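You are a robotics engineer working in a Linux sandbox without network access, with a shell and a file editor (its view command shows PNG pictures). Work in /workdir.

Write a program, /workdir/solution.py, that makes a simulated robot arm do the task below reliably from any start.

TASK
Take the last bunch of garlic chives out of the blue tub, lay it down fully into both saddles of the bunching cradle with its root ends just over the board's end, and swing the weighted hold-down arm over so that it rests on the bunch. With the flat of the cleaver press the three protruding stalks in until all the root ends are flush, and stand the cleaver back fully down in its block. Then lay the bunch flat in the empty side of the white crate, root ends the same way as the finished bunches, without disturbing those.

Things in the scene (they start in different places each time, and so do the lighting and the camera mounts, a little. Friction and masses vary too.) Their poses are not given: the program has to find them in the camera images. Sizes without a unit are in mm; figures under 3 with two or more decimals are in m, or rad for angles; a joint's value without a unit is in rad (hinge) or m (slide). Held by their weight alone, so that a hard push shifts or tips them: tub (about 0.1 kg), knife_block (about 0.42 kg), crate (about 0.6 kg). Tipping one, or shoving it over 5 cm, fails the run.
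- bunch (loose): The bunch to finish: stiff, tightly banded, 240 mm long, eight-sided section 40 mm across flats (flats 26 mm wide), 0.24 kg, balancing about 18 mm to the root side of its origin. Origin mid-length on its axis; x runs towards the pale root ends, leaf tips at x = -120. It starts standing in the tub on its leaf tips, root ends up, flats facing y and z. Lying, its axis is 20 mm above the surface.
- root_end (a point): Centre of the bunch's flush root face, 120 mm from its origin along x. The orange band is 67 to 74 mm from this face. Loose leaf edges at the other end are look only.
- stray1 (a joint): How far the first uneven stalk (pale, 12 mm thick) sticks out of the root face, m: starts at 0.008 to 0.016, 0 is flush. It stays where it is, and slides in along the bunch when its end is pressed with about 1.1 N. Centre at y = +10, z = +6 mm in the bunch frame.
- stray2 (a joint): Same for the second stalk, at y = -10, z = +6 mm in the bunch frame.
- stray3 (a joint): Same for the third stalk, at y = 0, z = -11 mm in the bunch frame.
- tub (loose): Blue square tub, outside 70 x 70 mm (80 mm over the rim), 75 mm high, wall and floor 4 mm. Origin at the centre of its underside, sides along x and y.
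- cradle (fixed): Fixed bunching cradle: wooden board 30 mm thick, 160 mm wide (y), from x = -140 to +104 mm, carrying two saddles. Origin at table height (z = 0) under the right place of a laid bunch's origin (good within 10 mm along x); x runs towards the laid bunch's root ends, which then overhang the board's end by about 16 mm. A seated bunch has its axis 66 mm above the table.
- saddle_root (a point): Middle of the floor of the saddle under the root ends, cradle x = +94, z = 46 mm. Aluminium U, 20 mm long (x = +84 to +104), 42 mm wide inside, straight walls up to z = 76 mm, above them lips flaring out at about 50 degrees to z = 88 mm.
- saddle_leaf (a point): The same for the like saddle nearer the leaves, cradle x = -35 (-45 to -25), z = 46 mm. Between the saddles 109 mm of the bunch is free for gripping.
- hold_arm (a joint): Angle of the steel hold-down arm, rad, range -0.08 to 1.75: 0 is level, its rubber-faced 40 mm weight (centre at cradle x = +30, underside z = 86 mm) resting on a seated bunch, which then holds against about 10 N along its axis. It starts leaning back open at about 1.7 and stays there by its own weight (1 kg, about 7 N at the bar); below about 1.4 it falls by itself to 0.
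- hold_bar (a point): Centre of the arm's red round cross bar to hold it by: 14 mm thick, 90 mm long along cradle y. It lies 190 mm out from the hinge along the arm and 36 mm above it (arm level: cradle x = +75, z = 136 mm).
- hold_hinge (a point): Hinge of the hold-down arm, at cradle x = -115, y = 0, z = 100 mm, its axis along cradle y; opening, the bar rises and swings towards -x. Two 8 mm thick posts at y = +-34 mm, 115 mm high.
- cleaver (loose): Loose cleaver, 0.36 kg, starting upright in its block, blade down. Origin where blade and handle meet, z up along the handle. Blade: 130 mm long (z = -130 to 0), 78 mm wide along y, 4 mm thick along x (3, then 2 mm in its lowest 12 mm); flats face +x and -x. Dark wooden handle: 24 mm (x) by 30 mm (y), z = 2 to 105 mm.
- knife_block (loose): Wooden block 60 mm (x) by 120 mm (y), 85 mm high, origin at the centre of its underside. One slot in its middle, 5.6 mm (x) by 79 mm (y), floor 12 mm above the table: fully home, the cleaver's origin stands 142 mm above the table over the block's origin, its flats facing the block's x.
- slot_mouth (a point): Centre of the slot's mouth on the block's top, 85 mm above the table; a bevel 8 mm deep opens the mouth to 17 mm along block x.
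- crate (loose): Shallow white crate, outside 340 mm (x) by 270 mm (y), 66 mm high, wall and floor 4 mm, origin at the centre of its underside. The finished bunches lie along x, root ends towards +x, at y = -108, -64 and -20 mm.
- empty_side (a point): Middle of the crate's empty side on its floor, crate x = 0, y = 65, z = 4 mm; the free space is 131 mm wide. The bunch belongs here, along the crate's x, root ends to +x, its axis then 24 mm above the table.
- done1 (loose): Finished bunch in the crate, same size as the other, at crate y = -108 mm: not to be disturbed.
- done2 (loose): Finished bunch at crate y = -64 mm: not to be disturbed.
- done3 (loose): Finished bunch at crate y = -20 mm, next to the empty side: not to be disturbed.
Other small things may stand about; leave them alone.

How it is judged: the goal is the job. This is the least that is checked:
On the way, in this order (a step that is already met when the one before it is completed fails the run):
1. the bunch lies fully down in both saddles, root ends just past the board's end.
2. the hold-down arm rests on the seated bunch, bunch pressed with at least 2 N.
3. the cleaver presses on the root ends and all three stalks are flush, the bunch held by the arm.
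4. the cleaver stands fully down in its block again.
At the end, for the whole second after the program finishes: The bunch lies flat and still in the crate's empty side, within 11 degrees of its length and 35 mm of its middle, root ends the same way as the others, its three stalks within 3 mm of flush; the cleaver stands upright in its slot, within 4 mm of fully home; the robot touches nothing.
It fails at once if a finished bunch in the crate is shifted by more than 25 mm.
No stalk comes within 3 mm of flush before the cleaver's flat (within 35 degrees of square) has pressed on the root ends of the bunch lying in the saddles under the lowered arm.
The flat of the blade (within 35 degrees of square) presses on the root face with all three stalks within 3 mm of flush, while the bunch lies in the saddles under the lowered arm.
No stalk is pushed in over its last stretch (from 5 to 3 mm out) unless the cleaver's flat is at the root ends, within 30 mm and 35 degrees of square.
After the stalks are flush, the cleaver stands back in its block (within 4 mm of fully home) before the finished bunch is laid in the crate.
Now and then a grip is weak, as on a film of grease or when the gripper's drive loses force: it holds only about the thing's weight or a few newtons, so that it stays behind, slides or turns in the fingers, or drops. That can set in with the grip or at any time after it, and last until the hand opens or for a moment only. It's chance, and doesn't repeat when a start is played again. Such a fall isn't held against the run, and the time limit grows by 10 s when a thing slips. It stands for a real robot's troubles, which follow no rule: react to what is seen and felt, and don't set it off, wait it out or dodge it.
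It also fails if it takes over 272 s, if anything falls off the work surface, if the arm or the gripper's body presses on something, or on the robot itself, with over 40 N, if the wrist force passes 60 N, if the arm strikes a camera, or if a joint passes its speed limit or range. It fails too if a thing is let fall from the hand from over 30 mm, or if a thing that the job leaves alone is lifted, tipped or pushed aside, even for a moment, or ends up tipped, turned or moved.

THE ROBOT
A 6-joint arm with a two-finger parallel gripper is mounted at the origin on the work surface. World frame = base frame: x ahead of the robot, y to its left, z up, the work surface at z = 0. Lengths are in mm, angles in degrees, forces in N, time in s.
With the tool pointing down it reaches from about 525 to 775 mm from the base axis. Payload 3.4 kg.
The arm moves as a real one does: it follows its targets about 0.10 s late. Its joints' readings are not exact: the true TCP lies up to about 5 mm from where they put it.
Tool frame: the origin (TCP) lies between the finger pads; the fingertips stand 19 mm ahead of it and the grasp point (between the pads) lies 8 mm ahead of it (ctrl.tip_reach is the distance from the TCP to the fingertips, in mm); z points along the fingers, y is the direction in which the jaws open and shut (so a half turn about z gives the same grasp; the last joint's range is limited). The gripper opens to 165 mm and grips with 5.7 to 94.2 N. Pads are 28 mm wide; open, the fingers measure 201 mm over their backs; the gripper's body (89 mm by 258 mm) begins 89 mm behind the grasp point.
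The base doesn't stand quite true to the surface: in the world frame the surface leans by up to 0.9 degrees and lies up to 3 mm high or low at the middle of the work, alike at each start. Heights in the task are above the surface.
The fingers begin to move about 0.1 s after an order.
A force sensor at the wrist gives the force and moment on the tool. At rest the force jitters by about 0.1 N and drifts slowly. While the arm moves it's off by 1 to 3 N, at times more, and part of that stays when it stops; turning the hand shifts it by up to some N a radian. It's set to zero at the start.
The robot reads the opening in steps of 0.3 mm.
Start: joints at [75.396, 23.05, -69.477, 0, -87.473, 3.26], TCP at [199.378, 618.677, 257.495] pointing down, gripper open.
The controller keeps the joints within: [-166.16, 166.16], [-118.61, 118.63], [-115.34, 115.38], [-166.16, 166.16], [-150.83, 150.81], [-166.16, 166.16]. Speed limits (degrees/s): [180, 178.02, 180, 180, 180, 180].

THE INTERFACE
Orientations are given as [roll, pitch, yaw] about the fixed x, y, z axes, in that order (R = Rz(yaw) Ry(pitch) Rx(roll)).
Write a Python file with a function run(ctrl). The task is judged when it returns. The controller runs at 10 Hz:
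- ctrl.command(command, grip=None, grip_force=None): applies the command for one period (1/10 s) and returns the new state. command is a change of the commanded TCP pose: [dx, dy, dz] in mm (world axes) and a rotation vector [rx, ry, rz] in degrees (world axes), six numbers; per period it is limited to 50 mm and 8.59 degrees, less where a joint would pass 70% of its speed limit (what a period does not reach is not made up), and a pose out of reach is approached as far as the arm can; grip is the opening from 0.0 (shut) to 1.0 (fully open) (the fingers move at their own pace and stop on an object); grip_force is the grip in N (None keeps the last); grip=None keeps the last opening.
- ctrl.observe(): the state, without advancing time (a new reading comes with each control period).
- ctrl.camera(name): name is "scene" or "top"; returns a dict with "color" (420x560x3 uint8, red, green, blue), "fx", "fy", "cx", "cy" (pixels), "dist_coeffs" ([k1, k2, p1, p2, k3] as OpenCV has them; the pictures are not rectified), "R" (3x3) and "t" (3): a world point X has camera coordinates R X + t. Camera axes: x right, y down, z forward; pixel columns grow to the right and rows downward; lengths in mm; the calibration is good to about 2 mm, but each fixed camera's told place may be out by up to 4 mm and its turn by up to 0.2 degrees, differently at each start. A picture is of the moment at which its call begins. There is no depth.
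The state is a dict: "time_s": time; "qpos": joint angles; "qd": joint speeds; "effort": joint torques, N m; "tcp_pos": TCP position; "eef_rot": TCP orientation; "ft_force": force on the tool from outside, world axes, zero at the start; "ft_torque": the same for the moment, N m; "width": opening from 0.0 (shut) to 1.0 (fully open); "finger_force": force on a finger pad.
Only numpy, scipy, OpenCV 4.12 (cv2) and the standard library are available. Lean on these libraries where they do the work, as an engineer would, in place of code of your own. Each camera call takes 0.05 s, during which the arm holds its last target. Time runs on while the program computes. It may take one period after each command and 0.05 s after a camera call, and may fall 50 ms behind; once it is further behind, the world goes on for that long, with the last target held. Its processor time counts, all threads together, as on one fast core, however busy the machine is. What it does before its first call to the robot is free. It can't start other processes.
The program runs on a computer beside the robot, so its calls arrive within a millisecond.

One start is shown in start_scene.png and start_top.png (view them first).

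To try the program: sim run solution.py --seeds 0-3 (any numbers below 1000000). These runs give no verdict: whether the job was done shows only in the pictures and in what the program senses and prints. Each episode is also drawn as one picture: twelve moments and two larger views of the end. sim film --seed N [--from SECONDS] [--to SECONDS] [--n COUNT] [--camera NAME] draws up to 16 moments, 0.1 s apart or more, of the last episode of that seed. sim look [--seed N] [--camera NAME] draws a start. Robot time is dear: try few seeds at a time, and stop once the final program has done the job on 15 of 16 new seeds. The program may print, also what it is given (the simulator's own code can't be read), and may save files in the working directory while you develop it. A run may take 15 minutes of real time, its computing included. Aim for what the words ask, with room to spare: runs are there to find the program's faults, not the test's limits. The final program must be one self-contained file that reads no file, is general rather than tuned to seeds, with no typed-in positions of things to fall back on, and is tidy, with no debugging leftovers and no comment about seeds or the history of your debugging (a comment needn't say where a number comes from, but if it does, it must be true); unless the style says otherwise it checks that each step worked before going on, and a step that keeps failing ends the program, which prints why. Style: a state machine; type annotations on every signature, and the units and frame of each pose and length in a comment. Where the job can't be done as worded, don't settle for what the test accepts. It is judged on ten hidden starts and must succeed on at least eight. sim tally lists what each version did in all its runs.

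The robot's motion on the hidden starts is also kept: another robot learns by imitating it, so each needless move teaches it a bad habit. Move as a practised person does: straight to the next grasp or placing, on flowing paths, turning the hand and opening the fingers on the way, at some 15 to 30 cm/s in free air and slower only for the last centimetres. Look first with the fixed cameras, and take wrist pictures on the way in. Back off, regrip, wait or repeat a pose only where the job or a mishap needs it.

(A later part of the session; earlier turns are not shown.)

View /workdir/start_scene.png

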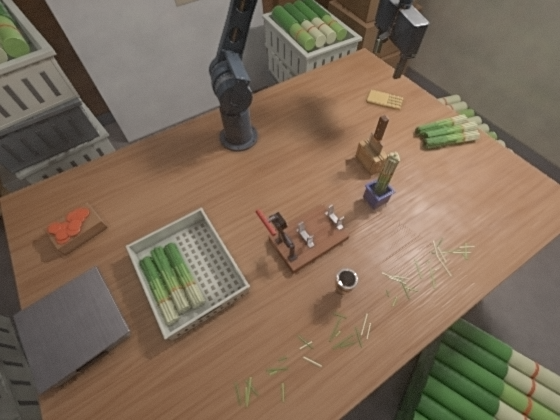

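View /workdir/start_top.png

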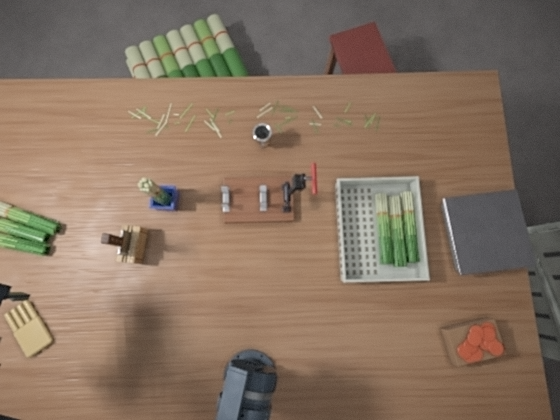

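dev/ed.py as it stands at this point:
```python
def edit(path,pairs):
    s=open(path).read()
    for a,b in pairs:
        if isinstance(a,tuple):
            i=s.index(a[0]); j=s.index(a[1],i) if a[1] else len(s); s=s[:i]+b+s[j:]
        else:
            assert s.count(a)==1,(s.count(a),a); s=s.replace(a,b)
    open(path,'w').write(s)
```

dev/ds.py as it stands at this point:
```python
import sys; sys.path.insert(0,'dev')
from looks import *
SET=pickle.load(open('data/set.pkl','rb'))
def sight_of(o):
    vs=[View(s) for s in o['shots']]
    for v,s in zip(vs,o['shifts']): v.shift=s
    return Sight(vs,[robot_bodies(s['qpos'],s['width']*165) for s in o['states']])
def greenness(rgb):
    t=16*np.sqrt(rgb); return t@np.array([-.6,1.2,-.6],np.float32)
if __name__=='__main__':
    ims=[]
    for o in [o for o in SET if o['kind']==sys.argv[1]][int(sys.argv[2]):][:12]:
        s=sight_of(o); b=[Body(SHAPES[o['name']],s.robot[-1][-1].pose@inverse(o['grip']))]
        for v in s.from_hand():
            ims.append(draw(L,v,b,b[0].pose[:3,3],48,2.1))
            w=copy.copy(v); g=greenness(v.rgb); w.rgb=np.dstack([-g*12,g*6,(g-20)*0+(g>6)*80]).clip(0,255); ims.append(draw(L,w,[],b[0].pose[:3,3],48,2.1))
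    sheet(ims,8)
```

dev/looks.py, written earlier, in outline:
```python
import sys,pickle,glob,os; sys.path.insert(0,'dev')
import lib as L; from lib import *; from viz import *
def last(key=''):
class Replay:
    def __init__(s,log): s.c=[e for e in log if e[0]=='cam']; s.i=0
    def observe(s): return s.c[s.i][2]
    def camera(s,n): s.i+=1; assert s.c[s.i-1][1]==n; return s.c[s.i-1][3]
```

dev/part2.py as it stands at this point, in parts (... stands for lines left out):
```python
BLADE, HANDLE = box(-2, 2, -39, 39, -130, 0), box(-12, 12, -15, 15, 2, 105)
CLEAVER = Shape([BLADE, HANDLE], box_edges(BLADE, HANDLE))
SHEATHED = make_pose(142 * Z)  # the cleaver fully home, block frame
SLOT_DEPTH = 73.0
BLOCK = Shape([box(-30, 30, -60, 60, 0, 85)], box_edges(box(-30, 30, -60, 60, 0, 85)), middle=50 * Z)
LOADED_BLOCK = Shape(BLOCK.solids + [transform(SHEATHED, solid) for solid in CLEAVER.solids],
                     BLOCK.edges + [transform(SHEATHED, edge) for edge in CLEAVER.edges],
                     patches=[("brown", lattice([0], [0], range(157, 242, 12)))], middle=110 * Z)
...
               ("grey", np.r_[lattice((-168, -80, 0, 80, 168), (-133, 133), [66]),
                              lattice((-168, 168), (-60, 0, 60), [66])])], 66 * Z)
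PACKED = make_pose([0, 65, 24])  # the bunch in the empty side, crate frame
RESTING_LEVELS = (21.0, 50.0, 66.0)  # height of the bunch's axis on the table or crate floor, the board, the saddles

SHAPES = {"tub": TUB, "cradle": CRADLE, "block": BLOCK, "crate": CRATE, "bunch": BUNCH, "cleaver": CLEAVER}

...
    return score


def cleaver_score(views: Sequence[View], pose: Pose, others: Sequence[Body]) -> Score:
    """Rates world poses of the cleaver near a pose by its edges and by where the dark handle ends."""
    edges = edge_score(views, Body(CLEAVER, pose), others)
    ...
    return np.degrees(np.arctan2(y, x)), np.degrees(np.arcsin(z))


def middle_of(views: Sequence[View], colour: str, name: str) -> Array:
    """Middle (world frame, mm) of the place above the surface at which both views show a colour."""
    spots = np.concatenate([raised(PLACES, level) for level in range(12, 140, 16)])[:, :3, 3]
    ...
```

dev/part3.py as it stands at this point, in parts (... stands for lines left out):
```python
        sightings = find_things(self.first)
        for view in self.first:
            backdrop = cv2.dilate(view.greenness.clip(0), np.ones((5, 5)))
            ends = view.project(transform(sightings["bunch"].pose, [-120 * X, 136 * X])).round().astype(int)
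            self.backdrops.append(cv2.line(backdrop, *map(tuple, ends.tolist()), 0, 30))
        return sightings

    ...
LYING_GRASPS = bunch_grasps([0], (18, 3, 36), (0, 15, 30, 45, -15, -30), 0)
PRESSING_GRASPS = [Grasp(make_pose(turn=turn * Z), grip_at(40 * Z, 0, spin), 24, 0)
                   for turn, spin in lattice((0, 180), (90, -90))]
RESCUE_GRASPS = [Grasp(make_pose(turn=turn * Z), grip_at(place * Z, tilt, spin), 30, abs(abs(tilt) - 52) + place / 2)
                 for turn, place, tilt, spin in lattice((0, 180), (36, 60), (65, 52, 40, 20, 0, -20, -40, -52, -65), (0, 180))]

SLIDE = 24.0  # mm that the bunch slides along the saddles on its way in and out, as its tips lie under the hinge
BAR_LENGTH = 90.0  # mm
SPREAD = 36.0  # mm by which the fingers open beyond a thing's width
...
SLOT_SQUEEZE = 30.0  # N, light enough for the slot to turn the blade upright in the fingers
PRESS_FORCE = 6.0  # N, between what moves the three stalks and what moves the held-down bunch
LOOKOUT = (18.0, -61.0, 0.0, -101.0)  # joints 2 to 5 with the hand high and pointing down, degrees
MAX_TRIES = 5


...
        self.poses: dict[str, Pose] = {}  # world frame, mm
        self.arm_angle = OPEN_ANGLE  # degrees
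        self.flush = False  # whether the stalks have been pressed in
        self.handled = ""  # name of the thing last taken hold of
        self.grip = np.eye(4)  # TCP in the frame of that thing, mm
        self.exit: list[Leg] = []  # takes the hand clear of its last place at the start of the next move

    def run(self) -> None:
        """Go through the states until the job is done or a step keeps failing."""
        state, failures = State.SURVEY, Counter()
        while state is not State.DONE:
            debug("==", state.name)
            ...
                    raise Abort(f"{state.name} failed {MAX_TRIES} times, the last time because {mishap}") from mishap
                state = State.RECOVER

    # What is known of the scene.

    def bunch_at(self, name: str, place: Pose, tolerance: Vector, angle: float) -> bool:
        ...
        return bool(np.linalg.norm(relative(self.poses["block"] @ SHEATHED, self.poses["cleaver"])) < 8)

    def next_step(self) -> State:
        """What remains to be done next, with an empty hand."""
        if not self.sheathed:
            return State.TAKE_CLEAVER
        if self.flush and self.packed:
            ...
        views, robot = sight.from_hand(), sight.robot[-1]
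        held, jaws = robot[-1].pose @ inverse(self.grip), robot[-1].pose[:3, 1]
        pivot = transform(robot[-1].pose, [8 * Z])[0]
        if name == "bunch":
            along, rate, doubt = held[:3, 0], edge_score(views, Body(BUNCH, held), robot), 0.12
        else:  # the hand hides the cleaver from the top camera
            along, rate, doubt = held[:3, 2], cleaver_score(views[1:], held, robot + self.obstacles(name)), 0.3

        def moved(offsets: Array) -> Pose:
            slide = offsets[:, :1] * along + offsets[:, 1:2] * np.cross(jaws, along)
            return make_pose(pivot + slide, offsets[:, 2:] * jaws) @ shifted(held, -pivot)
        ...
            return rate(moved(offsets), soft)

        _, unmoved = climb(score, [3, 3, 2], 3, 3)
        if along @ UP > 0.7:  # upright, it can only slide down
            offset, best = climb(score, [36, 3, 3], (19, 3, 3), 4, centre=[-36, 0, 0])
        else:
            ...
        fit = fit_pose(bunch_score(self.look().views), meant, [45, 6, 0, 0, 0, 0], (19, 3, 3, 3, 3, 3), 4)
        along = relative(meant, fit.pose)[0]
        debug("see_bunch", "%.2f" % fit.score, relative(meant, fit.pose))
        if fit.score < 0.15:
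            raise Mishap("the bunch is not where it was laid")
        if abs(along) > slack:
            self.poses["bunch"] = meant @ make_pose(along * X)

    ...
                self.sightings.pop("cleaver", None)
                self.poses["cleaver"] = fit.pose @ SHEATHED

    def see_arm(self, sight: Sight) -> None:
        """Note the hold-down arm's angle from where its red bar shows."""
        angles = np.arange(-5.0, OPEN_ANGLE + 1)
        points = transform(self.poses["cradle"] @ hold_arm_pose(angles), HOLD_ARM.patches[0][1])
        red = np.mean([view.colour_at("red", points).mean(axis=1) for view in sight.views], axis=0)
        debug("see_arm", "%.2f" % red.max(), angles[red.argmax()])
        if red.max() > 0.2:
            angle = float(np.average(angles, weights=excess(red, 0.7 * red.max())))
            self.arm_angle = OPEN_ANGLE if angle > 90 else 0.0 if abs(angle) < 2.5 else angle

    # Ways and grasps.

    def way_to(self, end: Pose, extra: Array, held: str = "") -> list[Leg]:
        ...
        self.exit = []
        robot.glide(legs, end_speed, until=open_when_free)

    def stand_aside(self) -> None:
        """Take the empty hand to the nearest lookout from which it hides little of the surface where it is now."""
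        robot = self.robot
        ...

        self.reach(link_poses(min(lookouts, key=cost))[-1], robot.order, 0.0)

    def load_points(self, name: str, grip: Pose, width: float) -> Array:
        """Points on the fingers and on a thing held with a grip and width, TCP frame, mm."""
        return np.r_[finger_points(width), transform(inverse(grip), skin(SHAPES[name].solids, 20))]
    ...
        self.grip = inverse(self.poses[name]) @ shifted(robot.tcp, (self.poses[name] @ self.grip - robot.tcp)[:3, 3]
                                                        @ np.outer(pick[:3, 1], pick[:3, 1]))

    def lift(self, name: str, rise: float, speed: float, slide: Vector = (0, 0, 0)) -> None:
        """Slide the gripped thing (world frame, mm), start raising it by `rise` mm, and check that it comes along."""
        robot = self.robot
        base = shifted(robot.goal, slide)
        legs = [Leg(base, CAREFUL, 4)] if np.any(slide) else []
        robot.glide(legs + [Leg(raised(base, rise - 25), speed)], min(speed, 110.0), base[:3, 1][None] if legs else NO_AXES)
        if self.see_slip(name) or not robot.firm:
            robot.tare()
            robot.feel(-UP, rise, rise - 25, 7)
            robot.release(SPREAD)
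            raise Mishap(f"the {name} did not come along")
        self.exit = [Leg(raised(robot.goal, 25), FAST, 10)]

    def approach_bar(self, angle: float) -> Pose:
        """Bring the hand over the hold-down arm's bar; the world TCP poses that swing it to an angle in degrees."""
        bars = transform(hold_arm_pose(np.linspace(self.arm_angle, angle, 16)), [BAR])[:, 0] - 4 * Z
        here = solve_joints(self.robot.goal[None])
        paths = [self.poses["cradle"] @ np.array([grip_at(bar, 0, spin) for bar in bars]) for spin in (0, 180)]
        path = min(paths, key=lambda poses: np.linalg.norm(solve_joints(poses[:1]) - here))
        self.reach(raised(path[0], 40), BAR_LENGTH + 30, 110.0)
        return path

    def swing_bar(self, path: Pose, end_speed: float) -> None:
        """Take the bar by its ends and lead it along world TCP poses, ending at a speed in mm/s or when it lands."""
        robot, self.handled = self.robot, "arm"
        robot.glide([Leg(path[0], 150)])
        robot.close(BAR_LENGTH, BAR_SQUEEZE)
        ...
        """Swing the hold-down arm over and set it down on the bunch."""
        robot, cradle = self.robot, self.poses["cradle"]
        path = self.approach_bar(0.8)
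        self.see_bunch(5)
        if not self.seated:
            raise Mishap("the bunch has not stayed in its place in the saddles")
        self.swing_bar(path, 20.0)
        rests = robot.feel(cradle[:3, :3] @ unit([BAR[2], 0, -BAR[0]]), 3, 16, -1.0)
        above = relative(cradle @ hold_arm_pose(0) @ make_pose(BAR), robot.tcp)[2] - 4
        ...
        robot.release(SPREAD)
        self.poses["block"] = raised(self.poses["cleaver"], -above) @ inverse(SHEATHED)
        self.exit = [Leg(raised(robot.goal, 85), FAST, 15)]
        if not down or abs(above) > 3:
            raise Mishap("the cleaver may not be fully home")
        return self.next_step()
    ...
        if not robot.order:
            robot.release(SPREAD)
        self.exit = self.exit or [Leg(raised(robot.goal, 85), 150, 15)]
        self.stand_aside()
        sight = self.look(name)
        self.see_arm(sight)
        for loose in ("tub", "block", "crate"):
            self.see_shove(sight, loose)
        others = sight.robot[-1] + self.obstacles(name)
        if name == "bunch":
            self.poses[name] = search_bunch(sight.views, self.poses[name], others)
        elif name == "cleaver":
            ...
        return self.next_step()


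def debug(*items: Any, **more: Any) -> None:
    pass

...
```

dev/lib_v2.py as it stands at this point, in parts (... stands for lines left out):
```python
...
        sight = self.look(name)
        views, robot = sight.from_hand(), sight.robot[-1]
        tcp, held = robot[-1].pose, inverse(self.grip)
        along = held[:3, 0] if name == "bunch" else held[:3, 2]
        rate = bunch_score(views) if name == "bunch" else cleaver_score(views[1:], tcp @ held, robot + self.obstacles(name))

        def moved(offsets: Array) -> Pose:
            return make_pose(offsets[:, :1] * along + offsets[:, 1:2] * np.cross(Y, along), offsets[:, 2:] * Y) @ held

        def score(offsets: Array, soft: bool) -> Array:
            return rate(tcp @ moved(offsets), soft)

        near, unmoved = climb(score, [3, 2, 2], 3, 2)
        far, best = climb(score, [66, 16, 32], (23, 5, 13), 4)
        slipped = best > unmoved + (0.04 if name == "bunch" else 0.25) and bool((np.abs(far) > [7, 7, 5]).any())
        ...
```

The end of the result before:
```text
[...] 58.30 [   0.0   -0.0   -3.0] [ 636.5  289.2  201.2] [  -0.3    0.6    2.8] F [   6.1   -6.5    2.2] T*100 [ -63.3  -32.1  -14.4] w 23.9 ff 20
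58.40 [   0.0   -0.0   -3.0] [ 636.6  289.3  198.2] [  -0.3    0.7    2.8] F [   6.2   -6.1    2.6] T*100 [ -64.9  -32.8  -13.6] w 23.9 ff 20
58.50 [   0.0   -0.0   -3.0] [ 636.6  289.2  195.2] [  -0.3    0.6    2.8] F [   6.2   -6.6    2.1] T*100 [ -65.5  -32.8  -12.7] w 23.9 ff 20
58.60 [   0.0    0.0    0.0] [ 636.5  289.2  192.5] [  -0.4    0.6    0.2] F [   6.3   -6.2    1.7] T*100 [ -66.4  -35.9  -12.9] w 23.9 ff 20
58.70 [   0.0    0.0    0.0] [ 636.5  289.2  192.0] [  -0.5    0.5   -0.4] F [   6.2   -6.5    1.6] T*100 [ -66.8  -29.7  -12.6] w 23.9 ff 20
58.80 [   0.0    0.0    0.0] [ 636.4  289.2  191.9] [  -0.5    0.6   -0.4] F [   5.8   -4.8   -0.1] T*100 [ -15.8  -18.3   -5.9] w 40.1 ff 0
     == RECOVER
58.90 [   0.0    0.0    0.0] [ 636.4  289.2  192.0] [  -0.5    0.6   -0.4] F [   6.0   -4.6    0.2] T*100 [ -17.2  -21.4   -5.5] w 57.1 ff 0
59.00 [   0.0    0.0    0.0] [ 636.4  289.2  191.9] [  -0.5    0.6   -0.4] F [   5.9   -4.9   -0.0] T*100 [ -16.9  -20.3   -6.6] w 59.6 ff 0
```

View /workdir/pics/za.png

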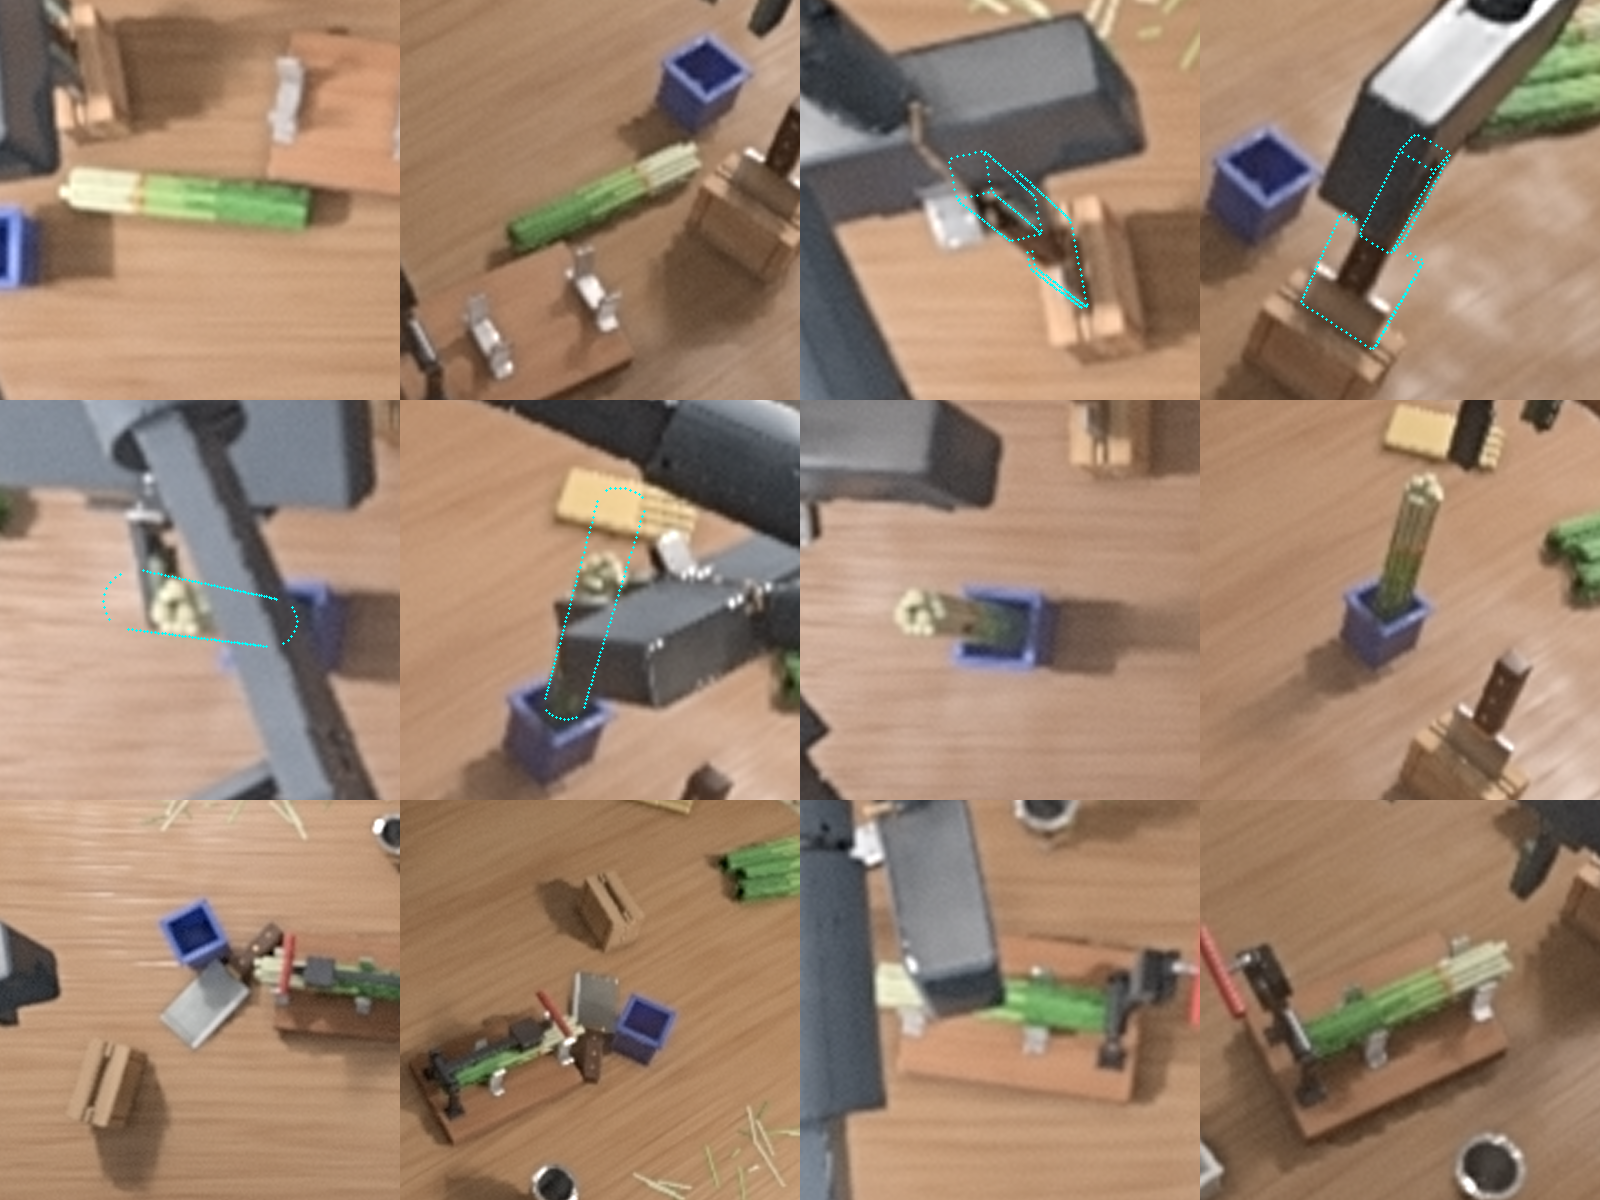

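```bash
cd /workdir; python3 - <<'E'
import sys; sys.path.insert(0,'dev')
from ed import edit
edit('dev/part2.py',[
('def cleaver_score','''def root_face_score(views: Sequence[View]) -> Score:
    """Rates world poses of the upright bunch by its pale root face showing, with nothing of the bunch above it."""
    face, above = (lattice([x], (-9, 0, 9), (-9, 0, 9)) for x in (116, 165))

    def score(poses: Pose, soft: bool) -> Array:
        return np.mean([view.colour_at("greenish", transform(poses, face)).mean(axis=1)
                        - view.colour_at("greenish", transform(poses, above)).mean(axis=1) for view in views], axis=0)

    return score


def cleaver_score'''),
])
E
cat dev/core.py dev/part2.py dev/part3.py > dev/lib.py
cat > dev/ev6.py <<'E'
import sys; sys.path.insert(0,'dev')
from ds import *
np.set_printoptions(precision=0,suppress=True,linewidth=250,formatter={'float':'{:4.0f}'.format})
def show(vs,held):
    ds=np.arange(15,-81,-5.); sc=root_face_score(vs)(held@make_pose(np.outer(ds,X)),0); print(100*sc,ds[sc.argmax()])
print(np.arange(15,-81,-5.))
for o in [o for o in SET if o['kind']=='tub']:
    s=sight_of(o)
    for v,f in zip(s.views,o['first']):
        f=View(f); b=cv2.dilate(f.greenness.clip(0),np.ones((5,5))); ends=f.project(transform(o['S']['bunch'].pose,[-120*X,136*X])).round().astype(int)
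        v.greenness-=cv2.line(b,*map(tuple,ends.tolist()),0,30)
    show(s.from_hand(),s.robot[-1][-1].pose@inverse(o['grip']))
for t,sight,held,eyes,S in replay(last('110079')):
    if held: show(sight.from_hand(),sight.robot[-1][-1].pose@inverse(held[1]))
E
python3 dev/ev6.py
```

```text
[  15   10    5    0   -5  -10  -15  -20  -25  -30  -35  -40  -45  -50  -55  -60  -65  -70  -75  -80]
[  67   77   83   85   83   80   76   67   53   37   23   12    3   -3   -6   -8  -10  -11  -14  -18] 0.0
[  66   77   83   85   84   80   76   67   55   39   25   14    5   -1   -4   -4   -5   -4   -3   -4] 0.0
[  69   78   84   85   82   79   72   63   51   36   23   10   -0   -6  -10  -12  -14  -16  -17  -18] 0.0
[  70   80   82   79   77   73   68   63   50   36   19    2   -3   -5   -7   -8   -7   -9   -8   -7] 5.0
[  56   66   73   76   75   71   64   53   43   30   17    3   -7  -13  -18  -20  -18  -18  -17  -13] 0.0
[  58   70   81   81   78   72   66   58   49   38   22    6   -7  -11  -10  -11   -9   -8   -6   -3] 0.0
[  66   80   82   82   79   71   62   50   38   28   15    1   -1   -4   -4   -1    1    1    4    2] 0.0
[  46   55   67   75   76   74   70   62   52   35   23    9   -9  -20  -25  -28  -30  -28  -27  -23] -5.0
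[  63   74   82   79   76   70   63   62   53   39   22    5   -6   -7   -6   -6   -7   -9   -6   -2] 5.0
[  71   82   84   84   79   73   67   57   46   30   13   -2   -9  -13  -12  -13  -15  -14  -14  -11] 0.0
[  60   71   78   79   76   70   60   47   33   19    4  -11  -23  -28  -30  -29  -26  -20  -11   -5] 0.0
[  63   82   86   82   75   68   60   48   34   12   -7  -34  -40  -43  -43  -43  -40  -33  -26  -18] 5.0
[  68   79   84   83   76   73   67   55   45   33   19    5   -3   -5   -7   -9  -12  -15  -17  -14] 5.0
[  59   69   77   77   73   65   58   46   38   23    8  -11  -22  -27  -28  -29  -25  -15   -9    0] 5.0
[  53   62   72   80   72   67   64   57   50   42   30   18    2   -5   -7   -5   -4   -2   -1    2] 0.0
[  44   60   71   83   77   71   63   53   40   25    7  -16  -33  -50  -48  -46  -42  -37  -28  -21] 0.0
[  67   84   87   82   76   67   58   51   38   22   -3  -27  -33  -36  -41  -41  -41  -39  -39  -36] 5.0
[   6   18   36   52   59   59   55   48   41   36   30   17    7    0    5   16   29   36   40   37] -10.0
```

```bash
cd /workdir; python3 - <<'E'
import sys; sys.path.insert(0,'dev')
from ed import edit
edit('dev/part3.py',[('[-120 * X, 136 * X])).round()','[-120 * X, 110 * X])).round()'),('ends.tolist()), 0, 30))','ends.tolist()), 0, 26))')])
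edit('dev/ev6.py',[('136*X','110*X'),('0,30)','0,26)')])
E
cat dev/core.py dev/part2.py dev/part3.py > dev/lib.py; python3 dev/ev6.py
```

```text
[  15   10    5    0   -5  -10  -15  -20  -25  -30  -35  -40  -45  -50  -55  -60  -65  -70  -75  -80]
[  65   75   82   84   82   80   76   68   54   39   26   14    5   -1   -5   -7  -10  -11  -14  -18] 0.0
[  64   74   82   84   84   80   77   68   56   41   27   16    6    0   -3   -4   -5   -4   -3   -4] -5.0
[  67   76   82   84   82   79   72   64   52   37   24   11    1   -6   -9  -11  -14  -16  -17  -18] 0.0
[  43   39   35   30   28   34   40   45   56   53   48   45   44   44   41   30   18    7   -8   -7] -25.0
[  56   66   73   76   75   71   64   53   43   30   17    3   -7  -13  -18  -20  -18  -18  -17  -13] 0.0
[  40   41   42   39   36   37   43   45   48   49   42   38   34   32   31   23   12    3   -4   -3] -30.0
[  66   80   82   82   79   71   62   50   38   28   15    1   -1   -4   -4   -1    1    1    4    2] 0.0
[  46   55   67   75   76   74   70   62   52   35   23    9   -9  -20  -25  -28  -30  -28  -27  -23] -5.0
[  41   39   35   31   26   28   32   42   49   51   47   43   41   42   43   33   22    9   -2   -2] -30.0
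[  46   42   40   37   36   39   48   48   52   46   40   39   36   34   29   19    1   -6  -14  -11] -25.0
[  60   71   78   79   76   70   60   47   33   19    4  -11  -23  -28  -30  -29  -26  -20  -11   -5] 0.0
[  36   40   39   35   33   35   40   42   39   31   22   12    8    4   -3  -13  -22  -27  -26  -18] -20.0
[  68   79   84   83   76   73   67   55   45   33   19    5   -3   -5   -7   -9  -12  -15  -17  -14] 5.0
[  57   67   75   76   72   65   57   46   39   24   10   -9  -20  -26  -27  -28  -25  -15   -9    0] 0.0
[  45   50   54   60   60   63   62   55   49   46   39   30   22   13    3   -2   -1    1   -0    3] -10.0
[  37   41   39   36   29   24   21   22   20   20   16    5    2   -3   -0    1   -1   -9  -10  -17] 10.0
[  42   41   38   35   32   32   36   38   42   36   24   20   15   11    1   -8  -21  -29  -39  -36] -25.0
[   0    2    6    9   12   16   21   24   28   32   35   36   41   46   51   58   61   58   51   41] -65.0
```

```bash
cd /workdir; sed -i 's/sc=root_face_score(vs)/sc=root_face_score(vs[:1])/' dev/ev6.py; python3 dev/ev6.py
```

```text
[  15   10    5    0   -5  -10  -15  -20  -25  -30  -35  -40  -45  -50  -55  -60  -65  -70  -75  -80]
[  75   77   78   76   69   63   56   43   29   19   11    4   -2   -7  -12  -14  -16  -14  -12  -10] 5.0
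[  73   76   79   76   72   63   55   45   33   22   13    8    0   -6   -9  -10  -10   -8   -7   -8] 5.0
[  80   79   77   74   66   58   47   36   25   14    6   -2   -8  -14  -19  -23  -27  -31  -34  -36] 15.0
[  84   79   70   60   56   47   37   27   19   10    0   -5   -5   -5   -8   -8   -9   -8   -9   -9] 15.0
[  68   74   76   76   72   67   60   53   43   31   22   12    5   -2   -5   -8  -12  -15  -19  -19] 5.0
[  80   83   84   77   69   59   52   38   28   22   12    3   -4   -7  -10  -11  -13  -12  -13  -13] 5.0
[  72   76   76   76   68   58   50   39   30   22   11    4   -2   -5   -4   -2   -5   -4   -3   -6] 5.0
[  65   65   68   70   67   64   59   50   43   27   19   15    5   -2   -5   -7   -7   -5   -5   -3] 0.0
[  82   78   70   62   53   44   32   27   18    8    1   -5   -7   -6   -4   -5   -5   -8   -5   -1] 15.0
[  85   83   76   71   61   49   39   30   21    7   -5  -12  -19  -22  -24  -28  -30  -31  -28  -23] 15.0
[  72   76   79   77   71   64   55   47   38   28   16    7   -0   -5   -7   -8   -9  -11  -13  -14] 5.0
[  73   79   78   69   57   48   37   24   10    0  -14  -30  -41  -46  -48  -52  -53  -52  -51  -53] 10.0
[  77   80   78   74   61   57   47   36   27   20   10   -1   -6  -10  -12  -14  -14  -16  -17  -16] 10.0
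[  73   72   71   66   58   45   34   26   17    8   -3  -10  -14  -17  -16  -19  -20  -19  -17  -13] 15.0
[  89   85   79   75   54   47   42   29   15    7   -1   -4   -5   -5   -6   -7   -6   -6   -5   -4] 15.0
[  74   78   78   69   57   45   34   22    7   -4  -17  -30  -39  -44  -45  -45  -46  -46  -43  -43] 10.0
[  84   82   76   69   62   52   41   34   25   13   -0   -6   -8  -12  -17  -18  -17  -17  -18  -16] 15.0
[   1    5   11   17   24   33   42   49   55   64   69   71   70   68   60   51   38   26   11   -5] -40.0
```

```bash
cd /workdir; python3 - <<'E'
import sys; sys.path.insert(0,'dev')
from ed import edit
edit('dev/part2.py',[
(('def root_face_score','def cleaver_score'),'''def root_face_score(view: View) -> Score:
    """Rates world poses of the upright bunch by its pale root face showing, with nothing of the bunch above it."""
    def score(poses: Pose, soft: bool) -> Array:
        face, above = (view.colour_at("greenish", transform(poses, lattice([x], (-9, 0, 9), (-9, 0, 9))))
                       for x in (112, 160))
        return (face - above).mean(axis=1)

    return score


'''),
('''RESTING_LEVELS = (21.0, 50.0, 66.0)  # height of the bunch's axis on the table or crate floor, the board, the saddles
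''',''),
('SLOT_DEPTH = 73.0\n','SLOT_DEPTH = 73.0\nFLAT = make_pose(12 * Z, -85.2 * Y)  # the cleaver lying on its side, in a frame on the surface\n'),
(('def middle_of(',None),'''def search_bunch(views: Sequence[View], last: Pose, seat: Pose, others: Sequence[Body]) -> Pose:
    """World pose of the bunch: near its last world pose, along its seat in the saddles, or wherever it has fallen."""
    colours = bunch_score(views)

    def sharpened(pose: Pose, spans: Vector) -> Fit:
        for share in (1, 0.4):
            fit = fit_pose(edge_score(views, Body(BUNCH, pose), others), pose, share * np.asarray(spans), 5, 4)
            pose = fit.pose
        return Fit(fit_pose(colours, pose, [15, 0, 0, 0, 0, 0]).pose, fit.score)

    spots = np.array([raised(PLACES, level)[:, :3, 3] for level in range(12, 140, 16)])
    spots = spots[np.min([view.colour_at("green", spots) for view in views], axis=0) > 0.5]
    starts = [last]
    if len(spots):
        near = np.linalg.norm(spots[:, None] - spots[::len(spots) // 300 + 1], axis=2) < 80
        yaw, pitch, along = lattice(range(0, 360, 10), range(-40, 51, 10), (10, 35, 60)).T
        trials = lying(spots[near[:, near.sum(axis=0).argmax()]].mean(axis=0), yaw, pitch) @ make_pose(np.outer(along, X))
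        starts += list(trials[np.argsort(-colours(trials, True))[:4]])
    pose, score = best_fit(fit_pose(colours, start, [16, 14, 14, 0, 8, 8], 3, 4) for start in starts)
    debug("search", "%.2f" % score, pose[:3, 3], np.array(heading(pose)))
    if score < 0.3:
        raise Mishap("the bunch is not to be seen")
    offset = inverse(seat) @ pose
    if offset[0, 0] > 0.96 and (np.abs(offset[:3, 3]) < [60, 12, 22]).all():
        return fit_pose(colours, seat, [60, 3, 0, 0, 0, 0], (25, 3, 3, 3, 3, 3)).pose
    if heading(pose)[1] > 55:
        upright = Body(BUNCH_TOP, last)
        return fit_pose(edge_score(views, upright, others), last, [0, 12, 12, 0, 8, 8], 5).pose
    free = sharpened(pose, [0, 6, 10, 0, 6, 4])
    centre, (yaw, pitch) = free.pose[:3, 3], heading(free.pose)
    flat = sharpened(lying(centre + (21 - height(centre)) * UP, yaw, 0), [0, 10, 0, 0, 0, 4])
    debug("search", centre, height(centre), yaw, pitch, "%.2f %.2f" % (free.score, flat.score), flat.pose[:3, 3])
    return flat.pose if flat.score > 0.85 * free.score and height(centre) < 38 else lying(centre, yaw, pitch)


def search_cleaver(views: Sequence[View], home: Pose, spot: Array, others: Sequence[Body]) -> Pose:
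    """World pose of the cleaver: at its home (a world pose), or lying flat near a world point (mm)."""
    loose = [view.loosened() for view in views]
    handle, blade = lattice([8], [0], range(15, 100, 12)), lattice([0], (-28, 0, 28), (-115, -65, -15))

    def match(poses: Pose) -> Array:
        brown, grey = (np.mean([view.colour_at(colour, transform(poses, points)).mean(axis=1) for view in loose], axis=0)
                       for colour, points in (("brown", handle), ("grey", blade)))
        return brown * grey

    debug("search cleaver", "%.2f" % colour_match(loose, [("brown", handle)], home[None])[0])
    if colour_match(loose, [("brown", handle)], home[None])[0] > 0.4:
        return home
    trials = nearby(lying(spot, 0, 0), 240, 41, range(0, 360, 20)) @ FLAT
    trials = trials[np.argsort(-match(trials))[:6]]
    fits = [fit_pose(lambda poses, soft: 4 * match(poses) + edges(poses, soft), trial @ inverse(FLAT), [12, 12, 0, 0, 0, 12])
            for trial in trials for edges in ()]
    return trials, match(trials)
'''),
])
edit('dev/part3.py',[
(('        if name == "bunch":\n            along, rate','        def moved('),'''        along = held[:3, 0] if name == "bunch" else held[:3, 2]
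        upright, (top, scene) = along @ UP > 0.7, views
        if name == "cleaver":  # the hand hides it from the top camera
            rate, doubt = cleaver_score([scene], held, robot + self.obstacles(name)), 0.3
        elif upright:
            rate, doubt = root_face_score(top), 0.3
        else:
            rate, doubt = edge_score(views, Body(BUNCH, held), robot), 0.12

'''),
('        if along @ UP > 0.7:  # upright, it can only slide down','        if upright:  # it can only slide down'),
(('    def see_arm(','    # Ways and grasps.'),'''    def see_arm(self, sight: Sight) -> None:
        """Note whether the hold-down arm is down or open, from where its red bar shows."""
        angles = np.array([0, OPEN_ANGLE])
        points = transform(self.poses["cradle"] @ hold_arm_pose(angles), HOLD_ARM.patches[0][1])
        red = np.mean([view.loosened().colour_at("red", points).mean(axis=1) for view in sight.views], axis=0)
        debug("see_arm", 100 * red)
        if red.max() < 0.15:
            raise Mishap("the hold-down arm's bar is not to be seen")
        self.arm_angle = angles[red.argmax()]

'''),
(('    def stand_aside(','    def load_points('),'''    def stand_aside(self, spots: Array) -> None:
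        """Take the empty hand to the nearest lookout from which it hides little around world points (mm)."""
        robot = self.robot
        here = solve_joints(robot.goal[None])[0]
        points = (spots[:, None] + lattice(*[range(-150, 151, 50)] * 2, [30])).reshape(-1, 3)
        lookouts = [np.r_[turn, LOOKOUT, here[5]] for turn in range(-75, 76, 10)]

        def cost(joints: Array) -> float:
            bodies = robot_bodies(joints, robot.opening)
            return abs(joints[0] - here[0]) + 5 * sum(hidden(points, view.eye, bodies).sum() for view in self.eyes.first)

        self.reach(link_poses(min(lookouts, key=cost))[-1], robot.order, 0.0)

'''),
(('    def lift(','    def approach_bar('),'''    def lift(self, name: str, rise: float, speed: float, slide: Vector = (0, 0, 0)) -> None:
        """Slide the gripped thing (world frame, mm) and start raising it by `rise` mm.

        If it does not come along as it should, it is put back and gripped afresh.
        """
        robot, grip, width = self.robot, self.grip, self.robot.held_width
        rest, base = robot.goal, shifted(robot.goal, slide)
        legs, soft = ([Leg(base, 55, 4)], base[:3, 1][None]) if np.any(slide) else ([], NO_AXES)
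        for _ in range(3):
            robot.glide([*legs, Leg(raised(base, rise - 25), speed)], min(speed, 110.0), soft, lambda: not robot.firm)
            if robot.firm and not self.see_slip(name):
                self.exit = [Leg(raised(robot.goal, 25), FAST, 10)]
                return
            print(f"The {name} did not come along; gripping it again.")
            self.grip, back = grip, (robot.goal - rest)[:3, 3] @ UP
            down = raised(robot.goal, -back)
            robot.settle()
            robot.tare()
            robot.feel(-UP, back, back, 7)
            robot.release(16)
            robot.glide([Leg(down, CAREFUL)])
            robot.close(width, robot.squeeze)
        raise Mishap(f"the {name} does not come along")

'''),
(('        state, failures = State.SURVEY','    # What is known'),'''        state, tries, trouble = State.SURVEY, Counter(), ""
        while state is not State.DONE:
            debug("==", state.name)
            tries[state] += 1
            if tries[state] > MAX_TRIES:
                raise Abort(f"{state.name} was tried {MAX_TRIES} times; the last trouble was that {trouble}")
            try:
                state = getattr(self, state.name.lower())()
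            except Mishap as mishap:
                print(f"{state.name}: {mishap}")
                state, trouble = State.RECOVER, str(mishap)

'''),
('MAX_TRIES = 5','MAX_TRIES = 7'),
('''        self.handled = ""  # name of the thing last taken hold of
''','''        self.handled = ""  # name of the thing that is in the hand, or whose place is in doubt
'''),
('''        """What remains to be done next, with an empty hand."""
''','''        """What remains to be done, now that the hand is empty and no thing's place is in doubt."""
        self.handled = ""
'''),
('''        if fit.score < 0.15:
''','''        if fit.score < 0.15:
            self.handled = "bunch"
'''),
('''        self.see_bunch(5)
        if not self.seated:
            raise''','''        self.see_bunch(5)
        if not self.seated:
            self.exit = [Leg(raised(robot.goal, 5))]
            raise'''),
('''        if not down or abs(above) > 3:''','''        if not down or abs(above) > 5:'''),
(('        self.stand_aside()','def debug('),'''        if not name:
            return self.next_step()
        home = self.poses["block"] @ SHEATHED
        spots = np.array([robot.goal, home if name == "cleaver" else self.poses["bunch"]])[:, :3, 3]
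        spots -= np.outer(height(spots), UP)
        self.stand_aside(spots)
        sight = self.look(name)
        for index, view in enumerate(sight.views):
            view.shift = self.eyes.shift(index, spots[0])
        for loose in ("tub", "block", "crate"):
            self.see_shove(sight, loose)
        others = sight.robot[-1] + self.obstacles(name)
        if name == "arm":
            self.see_arm(sight)
        elif name == "bunch":
            self.poses[name] = search_bunch(sight.views, self.poses[name], self.poses["cradle"] @ SEATED, others)
        else:
            self.poses[name] = search_cleaver(sight.views, self.poses["block"] @ SHEATHED, spots[0], others)
        return self.next_step()


'''),
(('RESCUE_GRASPS = [','SLIDE = 24'),'''RESCUE_GRASPS = [Grasp(make_pose(turn=turn * Z), grip_at([4 * np.sign(tilt), 0, place], tilt, spin), 30,
                       abs(abs(tilt) - 52) + place / 2)
                 for turn, place, tilt, spin in lattice((0, 180), (36, 60, 84), (65, 52, 40, -40, -52, -65), (0, 180))]

'''),
])
E
cat dev/core.py dev/part2.py dev/part3.py > dev/lib.py
cat > dev/ev7.py <<'E'
import sys; sys.path.insert(0,'dev')
from looks import *
L.debug=lambda *a,**k: print('   ',*a) if not a[0].startswith(('fix',' ')) else 0
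ims=[]
for key,ts in (('89370',(10.4,23.6,35.9)),('110079',(8.9,19.1)),('94673',(28.3,))):
    for t,sight,held,eyes,S in replay(last(key)):
        if min(abs(t-x) for x in ts)>.15: continue
        P={n:eyes.corrected(s) for n,s in S.items()}
        others=sight.robot[-1]+[Body(SHAPES[n],P[n]) for n in ('cradle','crate','tub','block')]
        for i,v in enumerate(sight.views):
            a=v.shift; v.shift=eyes.shift(i,np.array([550,150,0.])); print(a,v.shift)
        if key=='94673':
            tr,m=search_cleaver(sight.views,P['cleaver'],np.array([550,250,0.]),others); print(100*m,tr[:,:3,3]); b=Body(CLEAVER,tr[0])
        else:
            p=search_bunch(sight.views,P['bunch'],P['cradle']@SEATED,others); b=Body(BUNCH,p); print(key,t,p[:3,3],relative(P['cradle']@SEATED,p),relative(P['bunch'],p),heading(p))
        for v in sight.views: ims.append(draw(L,v,[b],b.pose[:3,3],50,4))
sheet(ims,4)
E
python3 dev/ev7.py
```

View /workdir/pics/za.png

```text
[ 0.8 -1.6] [ 0.1 -1.6]
[ 0.3 -0.9] [-0.1 -1.3]
    search 0.96 [512.6 170.7  23.6] [84.2 -5.4]
    search [513.8 172.2  19.8] 18.240916017744183 83.79231576464872 -2.9243585149703017 2.38 2.40 [514.4 168.7  22.5]
89370 10.375 [514.4 168.7  22.5] [171.4 109.4 -45. ] [-103.  -203.8  -47.3] (np.float64(82.99788217089873), np.float64(1.1331040393795996e-17))
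[ 1.9 -2. ] [ 0.1 -1.2]
[-0.7 -0.8] [-0.2 -0.8]
    search 0.77 [594.9  -8.   64.7] [ 85.1 -10.1]
89370 23.6167 [596. -10.  69.] [ 5.9  1.  -0. ] [ -58.  -386.1 -123.4] (np.float64(81.18865966796875), np.float64(2.0745067103470045e-17))
[ 2.  -2.1] [ 0.2 -1. ]
[-0.7 -0.7] [-0.4 -0.6]
    search 0.77 [595.4 -11.3  66.7] [ 85.1 -10.8]
89370 35.9083 [596.3 -14.   69. ] [1.4 0.4 0. ] [ -58.  -390.4 -123.6] (np.float64(81.18865966796875), np.float64(2.0745067103470045e-17))
[ 1.2 -2.3] [ 1.2 -1.4]
[1.5 0.5] [1.3 0.6]
    search 0.36 [400.3 405.  155.8] [-47.   69.4]
110079 8.9 [408.8 384.5 123.7] [379.3 245.5  58. ] [0.  0.7 1.5] (np.float64(-42.66317409733625), np.float64(89.03482882074917))
[ 0.2 -1.5] [ 1.  -1.4]
[2.1 0. ] [1.4 0.5]
    search 0.34 [409.8 385.2 162.3] [-52.5  77.8]
110079 19.0833 [408.4 384.4 123.7] [379.7 245.9  58. ] [-0.   1.1  1.8] (np.float64(-48.4374999999995), np.float64(88.96905436794607))
[-0.3 -0.7] [-0.  -0.2]
[0.5 2.6] [0. 2.]
    search cleaver 0.00
[62.1 61.4 58.4 55.2 54.5 52.8] [[597.9 202.   12.7]
 [585.9 190.   12.6]
 [585.9 214.   12.5]
 [585.9 202.   12.5]
 [573.9 202.   12.4]
 [597.9 214.   12.6]]
```

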